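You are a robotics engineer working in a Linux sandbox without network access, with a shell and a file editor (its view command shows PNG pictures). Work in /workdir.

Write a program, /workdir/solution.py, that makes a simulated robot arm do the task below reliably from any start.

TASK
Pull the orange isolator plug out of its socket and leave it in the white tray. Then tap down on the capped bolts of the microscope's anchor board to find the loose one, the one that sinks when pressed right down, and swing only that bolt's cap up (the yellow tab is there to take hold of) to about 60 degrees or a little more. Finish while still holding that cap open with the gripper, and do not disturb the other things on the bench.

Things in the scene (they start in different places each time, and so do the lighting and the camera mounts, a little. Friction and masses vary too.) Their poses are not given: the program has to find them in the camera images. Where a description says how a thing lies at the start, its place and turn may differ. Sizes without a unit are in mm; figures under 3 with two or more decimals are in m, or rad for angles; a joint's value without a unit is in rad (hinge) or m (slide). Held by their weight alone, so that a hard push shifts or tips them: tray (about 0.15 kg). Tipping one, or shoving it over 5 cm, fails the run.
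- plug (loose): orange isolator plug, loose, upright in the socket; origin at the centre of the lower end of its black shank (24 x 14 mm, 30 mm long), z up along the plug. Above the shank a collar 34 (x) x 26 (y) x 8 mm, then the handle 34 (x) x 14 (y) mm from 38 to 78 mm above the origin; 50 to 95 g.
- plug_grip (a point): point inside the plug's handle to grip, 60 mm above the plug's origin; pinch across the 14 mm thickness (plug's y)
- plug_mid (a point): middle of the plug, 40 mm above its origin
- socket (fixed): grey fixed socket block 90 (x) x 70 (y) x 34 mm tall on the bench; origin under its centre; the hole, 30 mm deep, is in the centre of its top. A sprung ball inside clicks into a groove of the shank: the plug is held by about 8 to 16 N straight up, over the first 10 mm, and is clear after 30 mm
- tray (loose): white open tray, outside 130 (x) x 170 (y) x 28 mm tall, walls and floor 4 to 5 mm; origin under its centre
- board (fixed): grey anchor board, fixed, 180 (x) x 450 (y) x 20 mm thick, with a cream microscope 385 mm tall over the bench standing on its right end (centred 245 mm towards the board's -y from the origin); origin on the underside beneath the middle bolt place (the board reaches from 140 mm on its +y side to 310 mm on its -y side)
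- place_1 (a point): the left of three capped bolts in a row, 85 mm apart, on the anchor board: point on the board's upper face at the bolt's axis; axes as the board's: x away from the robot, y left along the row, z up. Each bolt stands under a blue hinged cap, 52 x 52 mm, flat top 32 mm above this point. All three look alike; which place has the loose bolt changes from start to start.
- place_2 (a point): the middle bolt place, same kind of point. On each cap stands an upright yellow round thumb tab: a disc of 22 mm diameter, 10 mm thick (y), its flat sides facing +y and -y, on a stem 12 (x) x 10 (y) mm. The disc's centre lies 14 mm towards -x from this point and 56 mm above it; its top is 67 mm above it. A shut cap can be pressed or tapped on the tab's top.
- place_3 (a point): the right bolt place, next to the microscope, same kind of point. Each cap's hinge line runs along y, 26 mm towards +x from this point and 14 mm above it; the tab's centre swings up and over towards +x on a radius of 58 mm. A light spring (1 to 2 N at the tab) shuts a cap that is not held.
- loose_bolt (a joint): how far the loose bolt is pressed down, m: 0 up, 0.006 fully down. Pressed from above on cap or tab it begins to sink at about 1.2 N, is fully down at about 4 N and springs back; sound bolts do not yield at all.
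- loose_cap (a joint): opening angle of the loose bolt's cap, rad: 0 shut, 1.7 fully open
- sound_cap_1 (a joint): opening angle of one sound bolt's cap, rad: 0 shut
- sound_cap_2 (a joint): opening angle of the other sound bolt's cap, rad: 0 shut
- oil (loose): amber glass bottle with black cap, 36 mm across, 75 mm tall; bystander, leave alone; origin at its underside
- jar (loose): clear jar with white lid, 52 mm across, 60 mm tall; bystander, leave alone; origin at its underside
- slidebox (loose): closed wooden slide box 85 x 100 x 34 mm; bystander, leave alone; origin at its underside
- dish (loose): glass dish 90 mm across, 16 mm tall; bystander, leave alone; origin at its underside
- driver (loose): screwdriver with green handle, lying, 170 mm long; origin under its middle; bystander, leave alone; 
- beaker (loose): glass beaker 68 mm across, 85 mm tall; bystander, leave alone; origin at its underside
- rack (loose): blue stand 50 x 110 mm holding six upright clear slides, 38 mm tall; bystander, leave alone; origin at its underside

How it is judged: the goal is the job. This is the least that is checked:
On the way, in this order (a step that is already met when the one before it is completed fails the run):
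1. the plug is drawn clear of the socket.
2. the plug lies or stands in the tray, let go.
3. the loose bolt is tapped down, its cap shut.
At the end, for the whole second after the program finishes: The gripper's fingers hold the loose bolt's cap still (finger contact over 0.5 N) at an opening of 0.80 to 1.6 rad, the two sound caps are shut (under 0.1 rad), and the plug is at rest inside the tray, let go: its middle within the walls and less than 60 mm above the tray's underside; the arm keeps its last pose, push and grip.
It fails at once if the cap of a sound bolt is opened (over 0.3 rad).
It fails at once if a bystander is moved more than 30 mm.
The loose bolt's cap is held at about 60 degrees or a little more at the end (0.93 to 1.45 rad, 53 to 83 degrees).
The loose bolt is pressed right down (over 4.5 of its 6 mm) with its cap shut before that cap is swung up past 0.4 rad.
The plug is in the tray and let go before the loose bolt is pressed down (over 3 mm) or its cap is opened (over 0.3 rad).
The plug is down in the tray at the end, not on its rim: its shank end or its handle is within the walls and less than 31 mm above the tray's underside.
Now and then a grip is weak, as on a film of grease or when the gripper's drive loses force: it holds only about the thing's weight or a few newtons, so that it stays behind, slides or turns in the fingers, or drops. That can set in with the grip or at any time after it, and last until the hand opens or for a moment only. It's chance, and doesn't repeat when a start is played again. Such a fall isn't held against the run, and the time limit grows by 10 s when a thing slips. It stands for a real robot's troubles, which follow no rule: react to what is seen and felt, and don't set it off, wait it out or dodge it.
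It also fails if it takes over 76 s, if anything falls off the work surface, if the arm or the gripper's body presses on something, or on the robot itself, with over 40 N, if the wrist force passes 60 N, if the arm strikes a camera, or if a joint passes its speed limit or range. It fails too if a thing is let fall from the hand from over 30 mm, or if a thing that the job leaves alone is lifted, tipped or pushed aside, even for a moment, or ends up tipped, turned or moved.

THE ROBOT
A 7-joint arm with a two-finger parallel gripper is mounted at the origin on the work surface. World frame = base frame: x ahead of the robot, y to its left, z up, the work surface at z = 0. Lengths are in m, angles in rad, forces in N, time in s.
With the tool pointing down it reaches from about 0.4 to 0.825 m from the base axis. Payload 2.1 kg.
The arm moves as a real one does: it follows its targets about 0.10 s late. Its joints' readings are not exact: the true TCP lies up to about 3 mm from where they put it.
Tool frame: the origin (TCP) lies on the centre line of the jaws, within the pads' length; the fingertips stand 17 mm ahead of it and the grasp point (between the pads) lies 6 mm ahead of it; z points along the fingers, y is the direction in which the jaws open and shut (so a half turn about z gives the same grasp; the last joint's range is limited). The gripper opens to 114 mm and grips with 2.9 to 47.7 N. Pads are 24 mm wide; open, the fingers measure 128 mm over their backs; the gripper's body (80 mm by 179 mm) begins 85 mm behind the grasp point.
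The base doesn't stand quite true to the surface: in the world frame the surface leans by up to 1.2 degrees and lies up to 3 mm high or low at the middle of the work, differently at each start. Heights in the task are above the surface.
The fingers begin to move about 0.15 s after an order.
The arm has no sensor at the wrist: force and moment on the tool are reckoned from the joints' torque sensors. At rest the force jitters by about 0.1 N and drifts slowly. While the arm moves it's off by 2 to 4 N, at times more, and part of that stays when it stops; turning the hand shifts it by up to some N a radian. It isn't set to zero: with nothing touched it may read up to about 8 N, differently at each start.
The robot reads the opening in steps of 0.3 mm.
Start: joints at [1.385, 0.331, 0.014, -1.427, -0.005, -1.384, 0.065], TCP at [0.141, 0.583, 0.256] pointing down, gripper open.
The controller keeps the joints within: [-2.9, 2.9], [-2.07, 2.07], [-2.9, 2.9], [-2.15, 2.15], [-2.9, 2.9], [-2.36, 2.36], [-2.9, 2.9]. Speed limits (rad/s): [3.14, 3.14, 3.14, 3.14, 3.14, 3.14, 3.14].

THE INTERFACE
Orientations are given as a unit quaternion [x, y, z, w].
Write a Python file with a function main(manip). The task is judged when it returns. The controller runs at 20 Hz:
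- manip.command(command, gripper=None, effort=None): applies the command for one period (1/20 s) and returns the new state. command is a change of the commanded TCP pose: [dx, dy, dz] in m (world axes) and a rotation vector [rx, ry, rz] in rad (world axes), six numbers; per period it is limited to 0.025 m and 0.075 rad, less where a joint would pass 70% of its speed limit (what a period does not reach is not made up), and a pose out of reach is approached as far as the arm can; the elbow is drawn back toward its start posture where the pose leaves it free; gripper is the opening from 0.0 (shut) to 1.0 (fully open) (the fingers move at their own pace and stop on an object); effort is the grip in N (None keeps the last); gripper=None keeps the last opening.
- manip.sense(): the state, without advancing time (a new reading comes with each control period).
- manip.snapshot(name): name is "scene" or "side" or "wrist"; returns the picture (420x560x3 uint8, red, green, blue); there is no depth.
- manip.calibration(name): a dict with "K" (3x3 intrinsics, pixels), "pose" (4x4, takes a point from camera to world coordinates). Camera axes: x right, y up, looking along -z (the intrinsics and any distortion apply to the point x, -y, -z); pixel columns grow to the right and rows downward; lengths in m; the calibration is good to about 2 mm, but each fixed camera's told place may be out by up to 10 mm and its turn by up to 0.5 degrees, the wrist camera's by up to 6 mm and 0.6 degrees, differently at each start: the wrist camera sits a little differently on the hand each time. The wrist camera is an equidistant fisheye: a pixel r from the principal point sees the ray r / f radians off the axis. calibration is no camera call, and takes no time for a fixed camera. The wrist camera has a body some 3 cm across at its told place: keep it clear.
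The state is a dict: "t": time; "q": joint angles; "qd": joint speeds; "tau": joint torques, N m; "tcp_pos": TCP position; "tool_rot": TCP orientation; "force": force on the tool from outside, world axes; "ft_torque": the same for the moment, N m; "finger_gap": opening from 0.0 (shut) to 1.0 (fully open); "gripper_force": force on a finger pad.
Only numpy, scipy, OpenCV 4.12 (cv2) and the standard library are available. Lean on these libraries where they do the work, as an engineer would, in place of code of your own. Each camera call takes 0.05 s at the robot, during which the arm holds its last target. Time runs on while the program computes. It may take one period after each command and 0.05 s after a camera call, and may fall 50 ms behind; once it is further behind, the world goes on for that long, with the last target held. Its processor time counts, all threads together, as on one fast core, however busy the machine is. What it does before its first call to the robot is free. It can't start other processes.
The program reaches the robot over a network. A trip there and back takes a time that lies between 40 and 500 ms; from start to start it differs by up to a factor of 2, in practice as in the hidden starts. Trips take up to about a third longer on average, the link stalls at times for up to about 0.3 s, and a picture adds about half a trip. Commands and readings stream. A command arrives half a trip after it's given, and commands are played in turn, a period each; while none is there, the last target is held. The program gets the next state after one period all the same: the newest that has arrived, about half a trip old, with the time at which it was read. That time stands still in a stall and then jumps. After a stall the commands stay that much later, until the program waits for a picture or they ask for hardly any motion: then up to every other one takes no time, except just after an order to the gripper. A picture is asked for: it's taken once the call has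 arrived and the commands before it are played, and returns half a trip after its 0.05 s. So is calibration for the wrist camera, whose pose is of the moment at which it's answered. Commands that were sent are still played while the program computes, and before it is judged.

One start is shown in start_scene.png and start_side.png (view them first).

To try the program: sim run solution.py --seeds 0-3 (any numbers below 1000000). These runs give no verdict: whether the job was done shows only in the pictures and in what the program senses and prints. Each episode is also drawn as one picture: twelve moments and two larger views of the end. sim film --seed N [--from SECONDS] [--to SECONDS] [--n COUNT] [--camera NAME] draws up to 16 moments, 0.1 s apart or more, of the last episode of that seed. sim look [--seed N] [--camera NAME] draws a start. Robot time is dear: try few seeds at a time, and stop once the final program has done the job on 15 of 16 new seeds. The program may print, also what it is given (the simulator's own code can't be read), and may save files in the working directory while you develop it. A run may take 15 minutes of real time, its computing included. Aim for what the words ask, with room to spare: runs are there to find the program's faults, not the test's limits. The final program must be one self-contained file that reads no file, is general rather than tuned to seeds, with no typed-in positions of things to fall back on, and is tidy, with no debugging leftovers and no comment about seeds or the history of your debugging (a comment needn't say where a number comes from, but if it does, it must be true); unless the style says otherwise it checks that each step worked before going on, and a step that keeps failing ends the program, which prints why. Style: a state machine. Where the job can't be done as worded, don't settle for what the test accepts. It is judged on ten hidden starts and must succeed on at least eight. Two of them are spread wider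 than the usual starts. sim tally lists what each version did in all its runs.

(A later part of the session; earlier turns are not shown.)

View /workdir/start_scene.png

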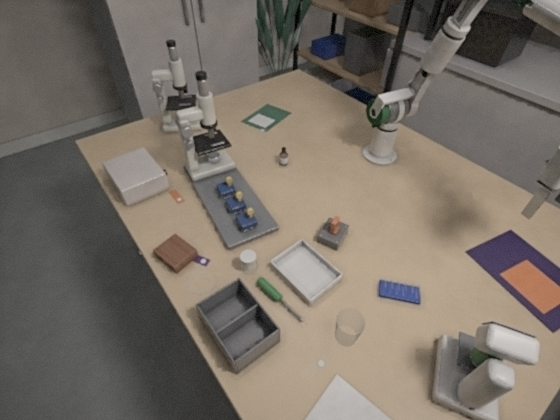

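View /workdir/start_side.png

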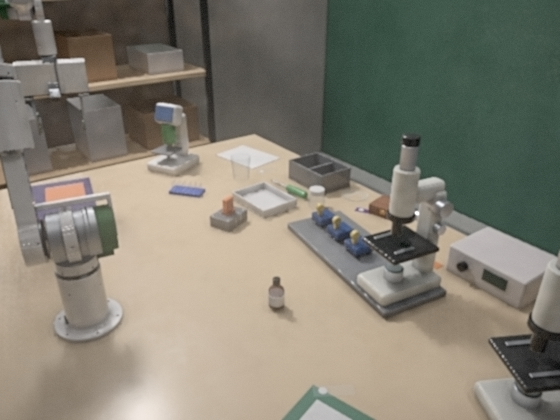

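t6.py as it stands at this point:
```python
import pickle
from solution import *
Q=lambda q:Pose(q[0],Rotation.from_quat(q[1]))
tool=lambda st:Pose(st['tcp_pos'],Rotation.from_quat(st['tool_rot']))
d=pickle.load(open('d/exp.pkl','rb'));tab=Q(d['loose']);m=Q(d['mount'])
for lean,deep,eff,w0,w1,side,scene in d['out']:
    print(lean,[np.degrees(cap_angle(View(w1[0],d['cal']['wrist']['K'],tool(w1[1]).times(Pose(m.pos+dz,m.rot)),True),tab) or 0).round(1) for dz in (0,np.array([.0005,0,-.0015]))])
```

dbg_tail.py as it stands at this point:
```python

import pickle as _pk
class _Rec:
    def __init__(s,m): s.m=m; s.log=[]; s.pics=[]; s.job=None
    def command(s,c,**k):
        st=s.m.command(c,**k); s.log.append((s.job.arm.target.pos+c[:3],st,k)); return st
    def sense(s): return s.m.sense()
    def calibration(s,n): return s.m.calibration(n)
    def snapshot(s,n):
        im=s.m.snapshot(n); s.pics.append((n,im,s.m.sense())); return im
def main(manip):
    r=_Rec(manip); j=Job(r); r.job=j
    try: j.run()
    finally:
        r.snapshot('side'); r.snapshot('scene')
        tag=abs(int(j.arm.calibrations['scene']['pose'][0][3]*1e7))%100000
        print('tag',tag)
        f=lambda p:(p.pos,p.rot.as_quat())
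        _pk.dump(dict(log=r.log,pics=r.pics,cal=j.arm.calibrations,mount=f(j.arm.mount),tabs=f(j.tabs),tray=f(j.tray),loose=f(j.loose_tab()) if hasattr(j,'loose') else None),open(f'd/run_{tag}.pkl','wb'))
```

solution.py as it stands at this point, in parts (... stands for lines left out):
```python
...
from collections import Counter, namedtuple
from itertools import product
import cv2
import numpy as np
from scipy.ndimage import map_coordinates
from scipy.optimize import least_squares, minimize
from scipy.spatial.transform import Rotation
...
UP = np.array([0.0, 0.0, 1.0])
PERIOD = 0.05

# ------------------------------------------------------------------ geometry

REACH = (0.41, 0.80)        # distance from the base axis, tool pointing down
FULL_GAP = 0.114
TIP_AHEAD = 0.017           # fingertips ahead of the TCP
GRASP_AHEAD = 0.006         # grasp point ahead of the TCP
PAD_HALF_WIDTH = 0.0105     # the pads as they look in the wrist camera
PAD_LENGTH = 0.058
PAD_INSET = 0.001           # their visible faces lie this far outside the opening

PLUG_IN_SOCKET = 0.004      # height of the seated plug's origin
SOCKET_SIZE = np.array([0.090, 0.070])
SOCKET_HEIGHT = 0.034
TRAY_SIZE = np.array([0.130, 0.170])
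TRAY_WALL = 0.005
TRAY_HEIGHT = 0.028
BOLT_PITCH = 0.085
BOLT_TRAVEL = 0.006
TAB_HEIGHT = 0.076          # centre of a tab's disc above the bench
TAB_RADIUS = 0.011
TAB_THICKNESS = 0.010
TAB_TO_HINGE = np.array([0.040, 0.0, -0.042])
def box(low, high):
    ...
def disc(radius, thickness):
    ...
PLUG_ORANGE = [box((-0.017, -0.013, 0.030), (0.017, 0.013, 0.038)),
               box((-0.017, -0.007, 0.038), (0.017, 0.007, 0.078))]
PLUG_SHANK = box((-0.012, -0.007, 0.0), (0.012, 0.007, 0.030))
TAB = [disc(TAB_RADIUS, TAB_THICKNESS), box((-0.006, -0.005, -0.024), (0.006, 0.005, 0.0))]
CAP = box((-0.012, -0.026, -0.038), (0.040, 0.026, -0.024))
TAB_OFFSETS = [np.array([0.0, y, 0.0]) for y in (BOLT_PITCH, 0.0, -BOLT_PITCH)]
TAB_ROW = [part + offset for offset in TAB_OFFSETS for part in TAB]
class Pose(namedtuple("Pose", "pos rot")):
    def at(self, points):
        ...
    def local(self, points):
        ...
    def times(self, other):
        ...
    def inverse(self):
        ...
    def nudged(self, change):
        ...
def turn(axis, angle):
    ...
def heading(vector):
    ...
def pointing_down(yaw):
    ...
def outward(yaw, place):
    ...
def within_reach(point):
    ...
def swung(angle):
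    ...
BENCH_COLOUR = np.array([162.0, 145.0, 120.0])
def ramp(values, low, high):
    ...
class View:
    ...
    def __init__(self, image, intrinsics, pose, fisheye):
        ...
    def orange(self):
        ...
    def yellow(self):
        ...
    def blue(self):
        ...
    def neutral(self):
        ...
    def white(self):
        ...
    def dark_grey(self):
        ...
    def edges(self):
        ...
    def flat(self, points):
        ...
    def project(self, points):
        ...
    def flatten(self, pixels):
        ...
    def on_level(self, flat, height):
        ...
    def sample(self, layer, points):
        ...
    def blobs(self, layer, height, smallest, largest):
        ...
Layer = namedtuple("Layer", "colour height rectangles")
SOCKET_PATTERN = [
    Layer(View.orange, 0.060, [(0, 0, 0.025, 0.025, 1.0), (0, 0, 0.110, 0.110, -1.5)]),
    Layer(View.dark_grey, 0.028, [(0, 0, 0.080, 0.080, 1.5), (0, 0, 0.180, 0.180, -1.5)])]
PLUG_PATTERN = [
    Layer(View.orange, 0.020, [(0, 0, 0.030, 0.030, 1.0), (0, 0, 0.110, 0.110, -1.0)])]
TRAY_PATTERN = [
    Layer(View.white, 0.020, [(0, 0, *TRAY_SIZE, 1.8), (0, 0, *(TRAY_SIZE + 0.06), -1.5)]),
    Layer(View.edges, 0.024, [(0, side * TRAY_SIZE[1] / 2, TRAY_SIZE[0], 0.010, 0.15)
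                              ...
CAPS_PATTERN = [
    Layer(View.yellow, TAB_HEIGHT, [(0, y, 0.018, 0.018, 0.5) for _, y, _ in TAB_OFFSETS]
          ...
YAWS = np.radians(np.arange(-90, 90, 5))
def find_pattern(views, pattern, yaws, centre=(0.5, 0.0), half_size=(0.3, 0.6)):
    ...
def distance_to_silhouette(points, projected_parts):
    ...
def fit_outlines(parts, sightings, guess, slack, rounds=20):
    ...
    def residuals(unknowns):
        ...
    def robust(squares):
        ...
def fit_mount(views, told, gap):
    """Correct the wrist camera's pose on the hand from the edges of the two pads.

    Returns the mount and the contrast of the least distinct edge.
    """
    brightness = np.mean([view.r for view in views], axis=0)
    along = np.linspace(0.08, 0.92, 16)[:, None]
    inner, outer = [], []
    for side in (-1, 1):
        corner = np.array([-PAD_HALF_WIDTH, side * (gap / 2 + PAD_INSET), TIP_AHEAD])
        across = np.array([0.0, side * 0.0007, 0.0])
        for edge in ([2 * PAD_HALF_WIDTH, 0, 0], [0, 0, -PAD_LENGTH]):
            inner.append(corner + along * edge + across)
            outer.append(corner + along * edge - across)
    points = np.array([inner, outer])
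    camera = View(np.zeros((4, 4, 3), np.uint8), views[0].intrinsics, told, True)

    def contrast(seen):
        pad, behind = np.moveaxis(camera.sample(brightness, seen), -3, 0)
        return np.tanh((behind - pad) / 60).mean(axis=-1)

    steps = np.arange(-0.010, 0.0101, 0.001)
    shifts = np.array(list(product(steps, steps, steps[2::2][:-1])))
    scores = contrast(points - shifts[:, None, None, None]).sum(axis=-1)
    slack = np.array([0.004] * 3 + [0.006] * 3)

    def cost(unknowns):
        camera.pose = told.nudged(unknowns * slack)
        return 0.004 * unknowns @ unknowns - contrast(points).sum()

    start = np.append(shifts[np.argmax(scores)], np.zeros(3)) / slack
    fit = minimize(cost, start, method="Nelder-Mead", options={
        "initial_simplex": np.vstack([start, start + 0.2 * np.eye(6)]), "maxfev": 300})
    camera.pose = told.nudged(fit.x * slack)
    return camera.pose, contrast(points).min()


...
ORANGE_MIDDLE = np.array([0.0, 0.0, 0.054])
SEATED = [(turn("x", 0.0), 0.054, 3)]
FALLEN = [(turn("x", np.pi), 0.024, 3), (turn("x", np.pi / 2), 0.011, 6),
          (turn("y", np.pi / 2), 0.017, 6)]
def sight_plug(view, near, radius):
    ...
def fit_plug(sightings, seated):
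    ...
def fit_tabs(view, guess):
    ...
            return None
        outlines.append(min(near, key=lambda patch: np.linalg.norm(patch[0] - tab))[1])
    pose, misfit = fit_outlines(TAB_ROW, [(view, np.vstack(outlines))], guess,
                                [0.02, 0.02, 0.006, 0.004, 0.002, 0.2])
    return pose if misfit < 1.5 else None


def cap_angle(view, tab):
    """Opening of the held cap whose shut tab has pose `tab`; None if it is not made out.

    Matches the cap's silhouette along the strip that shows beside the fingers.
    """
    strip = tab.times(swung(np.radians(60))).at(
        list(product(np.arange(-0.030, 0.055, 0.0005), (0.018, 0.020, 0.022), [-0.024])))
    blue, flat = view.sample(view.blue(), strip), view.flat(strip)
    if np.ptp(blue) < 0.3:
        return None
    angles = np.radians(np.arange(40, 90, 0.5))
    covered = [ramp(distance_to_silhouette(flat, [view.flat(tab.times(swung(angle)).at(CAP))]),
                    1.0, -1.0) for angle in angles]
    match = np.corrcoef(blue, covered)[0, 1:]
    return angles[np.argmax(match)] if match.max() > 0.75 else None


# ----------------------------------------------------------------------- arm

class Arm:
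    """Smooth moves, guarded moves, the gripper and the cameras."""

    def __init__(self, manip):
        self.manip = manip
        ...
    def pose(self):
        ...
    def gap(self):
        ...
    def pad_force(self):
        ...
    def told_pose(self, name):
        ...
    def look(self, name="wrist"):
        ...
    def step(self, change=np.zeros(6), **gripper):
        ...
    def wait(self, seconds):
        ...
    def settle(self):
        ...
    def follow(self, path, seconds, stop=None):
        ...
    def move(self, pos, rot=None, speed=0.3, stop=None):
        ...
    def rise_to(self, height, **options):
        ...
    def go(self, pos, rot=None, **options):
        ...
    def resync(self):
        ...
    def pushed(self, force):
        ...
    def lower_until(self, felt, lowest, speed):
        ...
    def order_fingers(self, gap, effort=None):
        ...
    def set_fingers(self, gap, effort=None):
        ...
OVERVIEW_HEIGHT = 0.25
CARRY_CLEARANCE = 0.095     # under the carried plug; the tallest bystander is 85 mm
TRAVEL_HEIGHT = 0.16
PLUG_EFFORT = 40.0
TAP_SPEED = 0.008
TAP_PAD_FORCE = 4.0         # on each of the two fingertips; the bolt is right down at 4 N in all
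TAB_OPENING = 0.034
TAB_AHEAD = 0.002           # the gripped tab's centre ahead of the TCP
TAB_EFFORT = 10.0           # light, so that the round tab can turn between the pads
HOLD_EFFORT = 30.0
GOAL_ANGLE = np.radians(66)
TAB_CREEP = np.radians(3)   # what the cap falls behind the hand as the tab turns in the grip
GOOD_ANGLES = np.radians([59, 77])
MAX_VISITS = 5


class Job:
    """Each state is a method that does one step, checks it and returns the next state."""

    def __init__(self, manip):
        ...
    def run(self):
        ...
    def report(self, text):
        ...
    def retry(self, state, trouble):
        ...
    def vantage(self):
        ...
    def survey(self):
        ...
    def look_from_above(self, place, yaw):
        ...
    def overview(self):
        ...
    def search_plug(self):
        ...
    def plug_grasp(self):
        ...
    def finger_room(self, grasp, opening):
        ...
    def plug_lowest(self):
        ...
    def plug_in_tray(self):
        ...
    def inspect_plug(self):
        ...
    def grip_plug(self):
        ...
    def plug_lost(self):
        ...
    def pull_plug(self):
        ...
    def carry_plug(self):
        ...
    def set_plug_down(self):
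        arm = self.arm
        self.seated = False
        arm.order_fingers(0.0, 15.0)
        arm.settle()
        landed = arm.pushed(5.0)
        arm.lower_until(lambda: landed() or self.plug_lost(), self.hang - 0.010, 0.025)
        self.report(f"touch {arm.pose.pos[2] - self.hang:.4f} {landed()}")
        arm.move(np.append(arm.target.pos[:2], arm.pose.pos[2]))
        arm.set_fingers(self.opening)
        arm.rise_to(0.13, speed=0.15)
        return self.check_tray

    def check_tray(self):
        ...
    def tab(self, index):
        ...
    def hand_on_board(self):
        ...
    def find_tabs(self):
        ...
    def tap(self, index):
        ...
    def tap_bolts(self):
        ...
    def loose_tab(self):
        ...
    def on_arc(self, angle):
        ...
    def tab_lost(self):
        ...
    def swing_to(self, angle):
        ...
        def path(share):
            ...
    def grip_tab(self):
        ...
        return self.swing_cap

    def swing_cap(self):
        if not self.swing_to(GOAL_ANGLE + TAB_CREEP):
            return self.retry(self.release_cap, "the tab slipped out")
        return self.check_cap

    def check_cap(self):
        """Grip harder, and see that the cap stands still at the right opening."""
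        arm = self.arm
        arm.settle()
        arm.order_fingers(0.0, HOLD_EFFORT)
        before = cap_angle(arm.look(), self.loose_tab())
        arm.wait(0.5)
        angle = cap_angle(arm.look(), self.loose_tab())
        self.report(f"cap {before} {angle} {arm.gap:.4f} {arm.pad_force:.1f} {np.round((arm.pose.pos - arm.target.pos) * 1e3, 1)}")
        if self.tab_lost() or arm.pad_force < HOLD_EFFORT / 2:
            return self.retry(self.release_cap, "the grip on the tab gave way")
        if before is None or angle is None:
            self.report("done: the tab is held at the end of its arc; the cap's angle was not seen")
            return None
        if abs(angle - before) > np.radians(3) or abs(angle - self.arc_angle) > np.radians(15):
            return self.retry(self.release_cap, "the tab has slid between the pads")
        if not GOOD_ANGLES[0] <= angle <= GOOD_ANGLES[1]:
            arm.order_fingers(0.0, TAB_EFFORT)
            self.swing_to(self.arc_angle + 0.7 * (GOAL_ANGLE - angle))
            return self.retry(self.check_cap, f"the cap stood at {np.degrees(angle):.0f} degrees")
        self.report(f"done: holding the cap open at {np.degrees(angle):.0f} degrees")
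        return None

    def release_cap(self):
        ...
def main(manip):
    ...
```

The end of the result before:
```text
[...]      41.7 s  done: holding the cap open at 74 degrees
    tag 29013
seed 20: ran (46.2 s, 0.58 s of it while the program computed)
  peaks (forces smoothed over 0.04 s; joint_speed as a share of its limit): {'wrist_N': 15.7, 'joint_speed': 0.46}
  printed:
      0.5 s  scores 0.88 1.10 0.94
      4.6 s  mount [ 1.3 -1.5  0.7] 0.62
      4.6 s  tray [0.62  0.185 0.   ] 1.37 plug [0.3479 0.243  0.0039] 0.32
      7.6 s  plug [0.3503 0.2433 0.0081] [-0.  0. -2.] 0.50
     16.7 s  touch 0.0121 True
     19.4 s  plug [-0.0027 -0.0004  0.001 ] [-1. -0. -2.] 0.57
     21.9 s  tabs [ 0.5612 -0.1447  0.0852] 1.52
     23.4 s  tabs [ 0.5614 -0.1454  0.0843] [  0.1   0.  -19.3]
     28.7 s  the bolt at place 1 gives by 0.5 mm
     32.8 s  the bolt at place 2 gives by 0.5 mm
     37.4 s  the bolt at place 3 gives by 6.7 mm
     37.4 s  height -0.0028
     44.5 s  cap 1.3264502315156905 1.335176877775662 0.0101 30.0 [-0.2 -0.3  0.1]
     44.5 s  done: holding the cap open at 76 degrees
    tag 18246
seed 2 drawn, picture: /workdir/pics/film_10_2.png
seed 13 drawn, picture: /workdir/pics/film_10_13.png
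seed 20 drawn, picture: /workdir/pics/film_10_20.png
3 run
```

```bash
cd /workdir; sed -i '/^PAD_INSET/d; s/side \* (gap \/ 2 + PAD_INSET)/side * gap \/ 2/' solution.py; cat > t7.py <<'E'
import pickle,sys
import solution
from solution import *
np.set_printoptions(precision=1,suppress=True)
P=lambda T:Pose(T[:3,3],Rotation.from_matrix(T[:3,:3]))
Q=lambda q:Pose(q[0],Rotation.from_quat(q[1]))
tool=lambda st:Pose(st['tcp_pos'],Rotation.from_quat(st['tool_rot']))
top=np.array([[-.012,-.026,-.024],[.04,-.026,-.024],[.04,.026,-.024],[-.012,.026,-.024]])
def dr(im,v,pts,c,f,off=0): cv2.polylines(im,[np.int32((v.project(pts)+off+.5)*f)],True,c,1,cv2.LINE_AA)
rows=[]
for tag in sys.argv[1:]:
    d=pickle.load(open(f'd/run_{tag}.pkl','rb'));W=[x for x in d['pics'] if x[0]=='wrist'];K=d['cal']['wrist']['K']
    told=tool(W[0][2]).inverse().times(P(d['cal']['wrist']['pose']))
    V=[View(x[1],K,None,True) for x in W];m,c=fit_mount(V[:2],told,.114)
    for v,x in zip(V,W): v.pose=tool(x[2]).times(m)
    tabs=fit_tabs(V[-3],Q(d['tabs']));lo=Q(d['loose']);i=np.argmin(np.linalg.norm(tabs.at(TAB_OFFSETS)-lo.pos,axis=1));p=tabs.at(TAB_OFFSETS[i])
    tab=Pose(np.r_[p[:2],lo.pos[2]],tabs.rot)
    print(tag,(m.pos-told.pos)*1e3,(m.rot*told.rot.inv()).as_rotvec(degrees=True),(p-lo.pos)*1e3,np.degrees(cap_angle(V[-1],tab)))
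    a=cv2.resize(W[-3][1][...,::-1],None,fx=4,fy=4,interpolation=cv2.INTER_CUBIC);b=cv2.resize(W[-1][1][...,::-1],None,fx=4,fy=4,interpolation=cv2.INTER_CUBIC)
    for k,o in enumerate(TAB_OFFSETS):
        dr(a,V[-3],tabs.at(top+o),(0,255,0),4);dr(a,V[-3],tabs.at(TAB[0][::2]+o),(0,0,255),4);dr(a,V[-3],tabs.at(TAB[0][1::2]+o),(0,0,255),4)
        if k!=i: dr(b,V[-1],tabs.at(top+o),(0,255,0),4);dr(b,V[-1],tabs.at(TAB[0][::2]+o),(0,0,255),4)
    dr(b,V[-1],tab.times(swung(np.radians(66))).at(top),(0,0,255),4)
    for s in(-1,1):
        g=W[-1][2]['finger_gap']*.057;dr(b,V[-1],tool(W[-1][2]).at([[-.0105,s*g,.017],[.0105,s*g,.017],[.0105,s*g,-.041],[-.0105,s*g,-.041]]),(255,255,0),4)
    rows.append(np.hstack([a[480:1080,1000:1950],b[720:1320,550:1550]]))
cv2.imwrite('m.png',np.vstack(rows))
E
python3 t7.py 58792 29013 18246
```

View /workdir/m.png

```text
58792 [ 4.4 -1.5  0.7] [ 0.2  0.2 -0.1] [-1.4 -0.1  0.5] 74.5
29013 [ 1.1 -4.4  4.7] [ 0.1 -0.1 -0. ] [-1.6 -0.4  0.4] 78.0
18246 [-0.4 -1.3  3.7] [-0.2  0.3  0.3] [-1.3  0.  -0.3] 78.0
```

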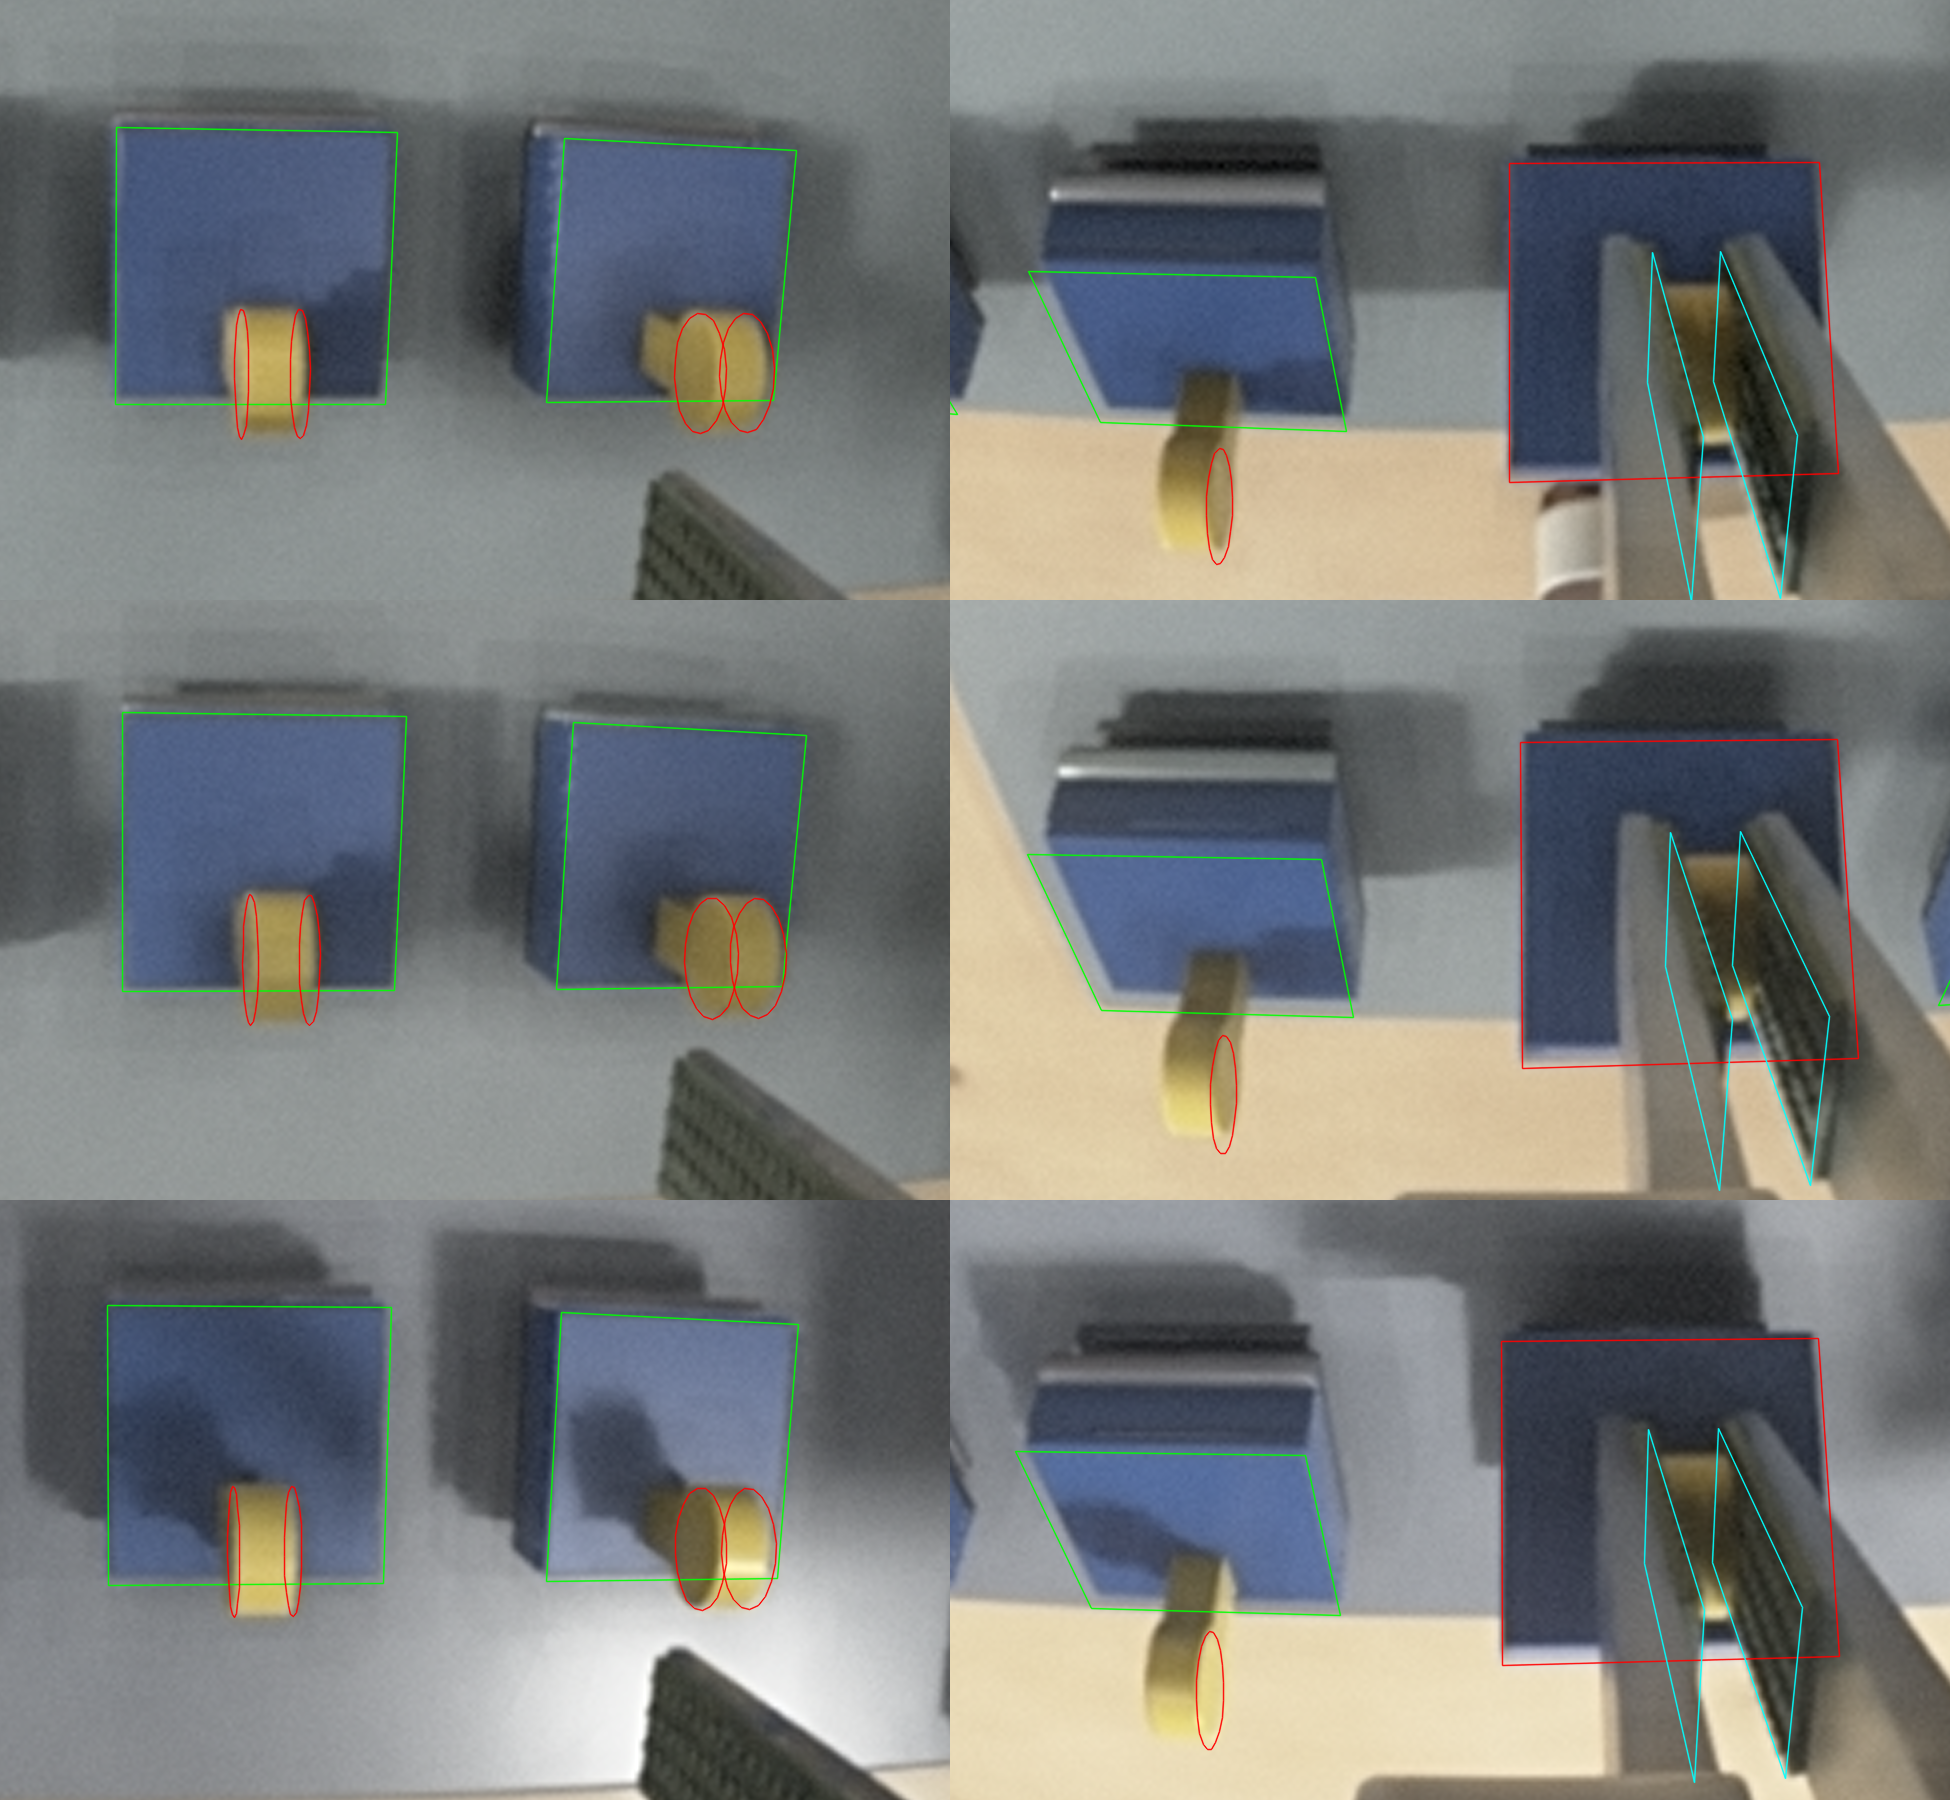

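```bash
cd /workdir; cat > t8.py <<'E'
import pickle,sys
from solution import *
np.set_printoptions(precision=1,suppress=True)
P=lambda T:Pose(T[:3,3],Rotation.from_matrix(T[:3,:3]))
Q=lambda q:Pose(q[0],Rotation.from_quat(q[1]))
tool=lambda st:Pose(st['tcp_pos'],Rotation.from_quat(st['tool_rot']))
d=pickle.load(open('d/exp.pkl','rb'));tabs=Q(d['tabs']);m=Q(d['mount']);K=d['cal']['wrist']['K']
r=pickle.load(open('d/run_11399.pkl','rb'));W=[x for x in r['pics'] if x[0]=='wrist']
obs=[('far',W[-3][1:]),('close',W[-2][1:]),('grasp',d['out'][0][3])]+[(o[0],o[4]) for o in d['out'][1:]]
S=[]
for n,(im,st) in obs:
    v=View(im,K,tool(st).times(m),True);b=v.blobs(v.yellow(),.078,.8e-4,12e-4);ol=[]
    for o in TAB_OFFSETS:
        c=[x for x in b if np.linalg.norm(x[0]-tabs.at(o))<.025]
        if c and (n in('far','close') or o[1]<.01): ol.append(c[0][1])
    if not ol: print(n,'none');continue
    ol=np.vstack(ol);p,e=fit_outlines(TAB_ROW,[(v,ol)],tabs,[.01,.01,.01,1e-4,1e-4,1e-4]);print(n,len(ol),tabs.local(p.pos)*1e3,round(e,2));S.append((v,tool(st),ol))
def res(x):
    mm=m.nudged(np.r_[x[:3]*1e-3,x[3:6]*.01]);T=tabs.nudged(np.r_[x[6:9]*1e-3,x[9:12]*.01]);out=[]
    for v,t,ol in S:
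        v.pose=t.times(mm);out.append(distance_to_silhouette(ol,[v.flat(T.at(p)) for p in TAB_ROW])-x[12])
    return np.concatenate(out+[x[:6]*.3,x[9:12]*.3])
f=least_squares(res,np.zeros(13),loss='soft_l1');print(f.x,np.abs(f.fun).mean(),np.abs(res(np.zeros(13))).mean())
E
python3 t8.py
```

```text
far 152 [0.1 0.2 1.1] 0.41
close 136 [ 0.5 -0.1  0.2] 0.62
grasp 91 [-0.4 -0.6 -2.2] 0.6
30 87 [-1.5 -0.1 -2.8] 0.51
46 none
30 90 [-1.6 -0.1 -2.8] 0.49
30 91 [-1.6 -0.2 -2.8] 0.5
46 none
[-3.7 -0.8  0.4 -0.8  0.1 -0.7 -2.5 -2.2 -0.6 -0.5  1.7  0.6 -0.4] 0.5879608709923215 1.304851749044562
```

```bash
cd /workdir; python3 - <<'E'
s=open('solution.py').read()
def rep(a,b):
    global s
    assert s.count(a)==1,a
    s=s.replace(a,b)
def between(a,b,new):
    global s
    i=s.index(a);j=s.index(b,i);s=s[:i]+new+s[j:]
between('def cap_angle','# ----------------------------------------------------------------------- arm','''def match_cap_edge(view, expected, candidates):
    """Index of the candidate pose whose cap ends where the blue does; None if none does.

    Looks across the cap's free edge, along a strip that the tab and fingers leave in view.
    """
    side = np.sign(expected.local(view.pose.pos)[1])
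    strip = expected.at(list(product(np.arange(-0.032, 0.008, 0.0005),
                                     side * np.array([0.018, 0.020, 0.022]), [-0.024])))
    blue, flat = view.sample(view.blue(), strip), view.flat(strip)
    if np.ptp(blue) < 0.3:
        return None
    covered = np.array([ramp(distance_to_silhouette(flat, [view.flat(pose.at(CAP))]), 1.0, -1.0)
                        for pose in candidates])
    misfit = np.mean((covered - blue / blue.max()) ** 2, axis=1)
    return np.argmin(misfit) if misfit.min() < 0.08 else None


def cap_angle(view, tab, neighbour):
    """Opening of the held cap whose shut tab has pose `tab`; None if it is not made out.

    The shut `neighbour` in the same picture shows the camera's remaining error.
    """
    shifts = np.arange(-0.008, 0.008, 0.00025)[:, None] * view.pose.rot.apply([0, 1, 0])
    shift = match_cap_edge(view, neighbour,
                           [Pose(neighbour.pos + shift, neighbour.rot) for shift in shifts])
    if shift is None:
        return None
    tab = Pose(tab.pos + shifts[shift], tab.rot)
    angles = np.radians(np.arange(40, 90, 0.5))
    best = match_cap_edge(view, tab.times(swung(np.radians(60))),
                          [tab.times(swung(angle)) for angle in angles])
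    return None if best is None else angles[best]


''')
rep("before = cap_angle(arm.look(), self.loose_tab())","before = self.seen_angle()")
rep("angle = cap_angle(arm.look(), self.loose_tab())","angle = self.seen_angle()")
rep("    def check_cap(self):",'''    def seen_angle(self):
        neighbour = self.tab(0 if self.loose == 1 else 1)
        return cap_angle(self.arm.look(), self.tab(self.loose), neighbour)

    def check_cap(self):''')
rep("PAD_HALF_WIDTH = 0.0105     # the pads as they look in the wrist camera\nPAD_LENGTH = 0.058\n","PAD_HALF_WIDTH = 0.0113     # the pads as they look in the wrist camera\nPAD_LENGTH = 0.058\n")
open('solution.py','w').write(s)
E
cat > t6.py <<'E'
import pickle,sys
from solution import *
P=lambda T:Pose(T[:3,3],Rotation.from_matrix(T[:3,:3]))
Q=lambda q:Pose(q[0],Rotation.from_quat(q[1]))
tool=lambda st:Pose(st['tcp_pos'],Rotation.from_quat(st['tool_rot']))
d=pickle.load(open('d/exp.pkl','rb'));tabs=Q(d['tabs']);m=Q(d['mount']);T=lambda i:Pose(tabs.at(TAB_OFFSETS[i]),tabs.rot)
for lean,deep,eff,w0,w1,side,scene in d['out']:
    print(lean,[np.degrees(cap_angle(View(w1[0],d['cal']['wrist']['K'],tool(w1[1]).times(Pose(m.pos+dz,m.rot)),True),T(0),T(1)) or 0).round(1) for dz in (0,np.array([.002,0,-.0015]))])
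out=[]
top=np.array([[-.012,-.026,-.024],[.04,-.026,-.024],[.04,.026,-.024],[-.012,.026,-.024]])
for tag in sys.argv[1:]:
    d=pickle.load(open(f'd/run_{tag}.pkl','rb'));W=[x for x in d['pics'] if x[0]=='wrist'];K=d['cal']['wrist']['K'];tabs=Q(d['tabs']);m=Q(d['mount'])
    i=np.argmin(np.linalg.norm(tabs.at(TAB_OFFSETS)-d['loose'][0],axis=1))
    print(tag,np.degrees(cap_angle(View(W[-1][1],K,tool(W[-1][2]).times(m),True),T(i),T(0 if i==1 else 1)) or 0))
    col=[]
    for n,im,st in d['pics'][-2:]:
        v=View(im,d['cal'][n]['K'],P(d['cal'][n]['pose']),False);v0=View([x for x in d['pics'] if x[0]==n][0][1],d['cal'][n]['K'],v.pose,False)
        c=v.project(tabs.at(TAB_OFFSETS));y=v0.yellow();g=np.mgrid[-8:8:.25,-8:8:.25].reshape(2,-1).T
        y=cv2.GaussianBlur(y,(0,0),2);sc=map_coordinates(y,(c[None]+g[:,None]).transpose(2,0,1)[::-1],order=1).sum(1);off=g[np.argmax(sc)]
        im=cv2.resize(im[...,::-1],None,fx=8,fy=8,interpolation=cv2.INTER_CUBIC)
        dr=lambda pts,c:cv2.polylines(im,[np.int32((v.project(pts)+off+.5)*8)],True,c,1,cv2.LINE_AA)
        for k in range(3):
            if k!=i: dr(T(k).at(top),(0,255,0))
        for a,cc in((66,(0,0,255)),(56,(0,255,255))): dr(T(i).times(swung(np.radians(a))).at(top),cc)
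        x,y=np.int32((c[i]+off)*8);col.append(im[y-200:y+250,x-240:x+240])
    out.append(np.vstack(col))
cv2.imwrite('m.png',np.hstack(out))
E
python3 t6.py 58792 29013 18246
```

View /workdir/m.png

```text
0 [np.float64(0.0), np.float64(0.0)]
30 [np.float64(71.5), np.float64(71.0)]
46 [np.float64(65.0), np.float64(63.0)]
30 [np.float64(73.0), np.float64(73.5)]
30 [np.float64(61.0), np.float64(60.0)]
46 [np.float64(41.5), np.float64(42.0)]
58792 68.0
29013 70.5
18246 72.0
```

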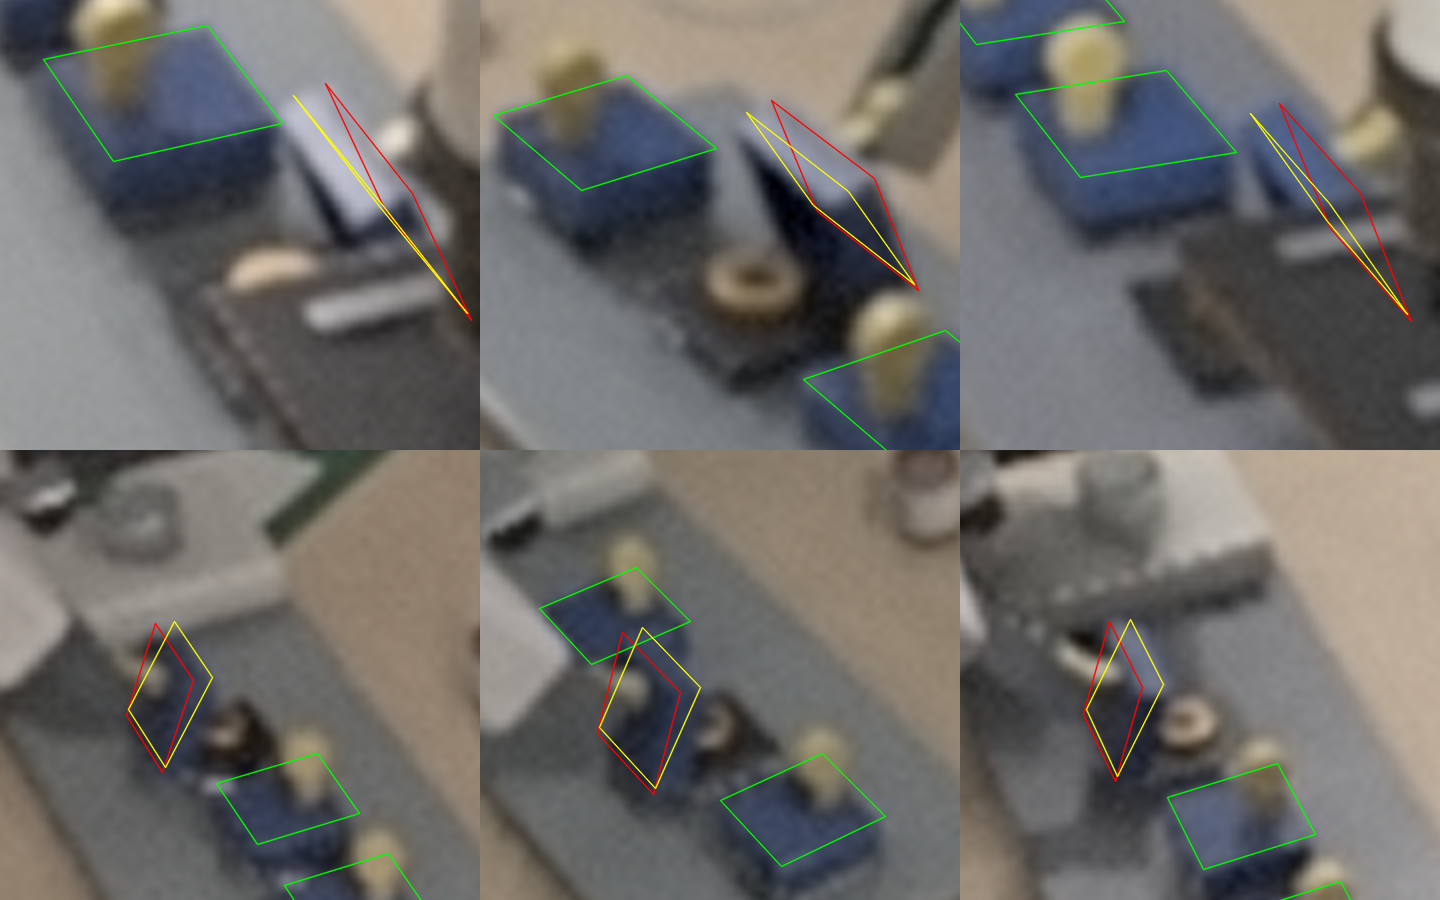

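```bash
cd /workdir; for z in 0.030 0.025; do sed -i "s/^CAP = box((-0.012, -0.026, -0.0[0-9]*)/CAP = box((-0.012, -0.026, -$z)/" solution.py; echo $z; python3 t6.py 58792 29013 18246; done
```

```text
0.030
0 [np.float64(0.0), np.float64(0.0)]
30 [np.float64(67.0), np.float64(66.5)]
46 [np.float64(65.0), np.float64(63.0)]
30 [np.float64(68.0), np.float64(68.0)]
30 [np.float64(59.5), np.float64(59.0)]
46 [np.float64(41.5), np.float64(42.0)]
58792 65.0
29013 66.5
18246 67.5
0.025
0 [np.float64(0.0), np.float64(0.0)]
30 [np.float64(65.0), np.float64(64.5)]
46 [np.float64(65.0), np.float64(63.0)]
30 [np.float64(66.0), np.float64(66.5)]
30 [np.float64(59.5), np.float64(59.0)]
46 [np.float64(41.5), np.float64(42.0)]
58792 64.0
29013 65.0
18246 66.0
```

```bash
cd /workdir; sed -i "s/^CAP = box((-0.012, -0.026, -0.0[0-9]*)/CAP = box((-0.012, -0.026, -0.026)/; s/GOOD_ANGLES = np.radians(\[59, 77\])/GOOD_ANGLES = np.radians([61, 76])/; s/self.hang - 0.010/self.hang - 0.014/" solution.py
cat > drop_tail.py <<'E'

_cmd=_Rec.command
def _drop(s,c,**k):
    j=s.job
    if getattr(j,'drops',0)<2 and getattr(j,'carrying',False):
        a=np.linalg.norm(j.arm.target.pos[:2]-j.tray.pos[:2])
        if not hasattr(s,'at'): s.at=float(np.random.default_rng(int(abs(j.tray.pos[0]*1e3))+getattr(j,'drops',0)).uniform(.06,max(.07,min(a,.2)))); s.n=0
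        if a<s.at or s.n:
            s.n+=1
            if s.n==1: print('DROP at',round(a,3)); k=dict(gripper=(j.arm.gap+.006)/FULL_GAP)
            if s.n==7: k=dict(gripper=0.0); j.drops=getattr(j,'drops',0)+1; j.carrying=False; del s.at
    return _cmd(s,c,**k)
_Rec.command=_drop
_carry=Job.carry_plug
def carry_plug(self):
    self.carrying=True; r=_carry(self); self.carrying=False; return r
Job.carry_plug=carry_plug
Job.find_tabs=lambda self: self.report('IN TRAY')
E
cat solution.py dbg_tail.py drop_tail.py > drop.py; sim run drop.py --seeds 3,5,7
```

```text
seed 3: ran (19.13 s, 0.83 s of it while the program computed)
  peaks (forces smoothed over 0.04 s; joint_speed as a share of its limit): {'wrist_N': 12.32, 'joint_speed': 0.35}
  printed:
      0.4 s  scores 0.85 1.01 0.38
      4.5 s  mount [-0.8 -2.   4.5] 0.67
      4.5 s  tray [0.55  0.345 0.   ] 1.26 plug [0.3888 0.1962 0.0048] 0.42
      6.6 s  plug [ 0.3861  0.1957 -0.0018] [  1.   0. -24.] 0.39
    DROP at 0.099
     12.3 s  the plug slipped out on the way
     17.2 s  plug [0.5334 0.3319 0.0154] [ 90.  -0. 145.] 0.33
     17.2 s  IN TRAY
    tag 25584
seed 5: ran (21.58 s, 0.9 s of it while the program computed)
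  peaks (forces smoothed over 0.04 s; joint_speed as a share of its limit): {'wrist_N': 13.44, 'joint_speed': 0.46}
  printed:
      0.8 s  scores 0.91 1.15 0.85
      4.9 s  mount [-4.6 -2.7 -0.4] 0.24
      4.9 s  tray [0.67  0.215 0.   ] 1.39 plug [0.386  0.3263 0.0033] 0.49
      7.7 s  plug [0.3863 0.3267 0.0036] [1. 0. 3.] 0.48
    DROP at 0.066
     14.2 s  the plug slipped out on the way
     19.5 s  plug [0.6214 0.2038 0.0342] [102.   1.  32.] 0.56
     19.5 s  IN TRAY
    tag 93852
seed 7: ran (20.97 s, 0.93 s of it while the program computed)
  peaks (forces smoothed over 0.04 s; joint_speed as a share of its limit): {'wrist_N': 12.34, 'joint_speed': 0.37}
  printed:
      0.6 s  scores 1.02 1.15 0.88
      4.5 s  mount [-0.4  0.   3.6] 0.69
      4.5 s  tray [0.515 0.385 0.   ] 1.30 plug [0.5278 0.2094 0.0051] 0.30
      7.2 s  plug [0.5283 0.2115 0.0085] [ -0.  -0. 166.] 0.35
    DROP at 0.135
     13.0 s  the plug slipped out on the way
     18.9 s  plug [0.509  0.3233 0.0349] [ 100.    0. -166.] 0.38
     18.9 s  IN TRAY
    tag 62721
seed 3 drawn, picture: /workdir/pics/film_13_3.png
seed 5 drawn, picture: /workdir/pics/film_13_5.png
seed 7 drawn, picture: /workdir/pics/film_13_7.png
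3 run
```

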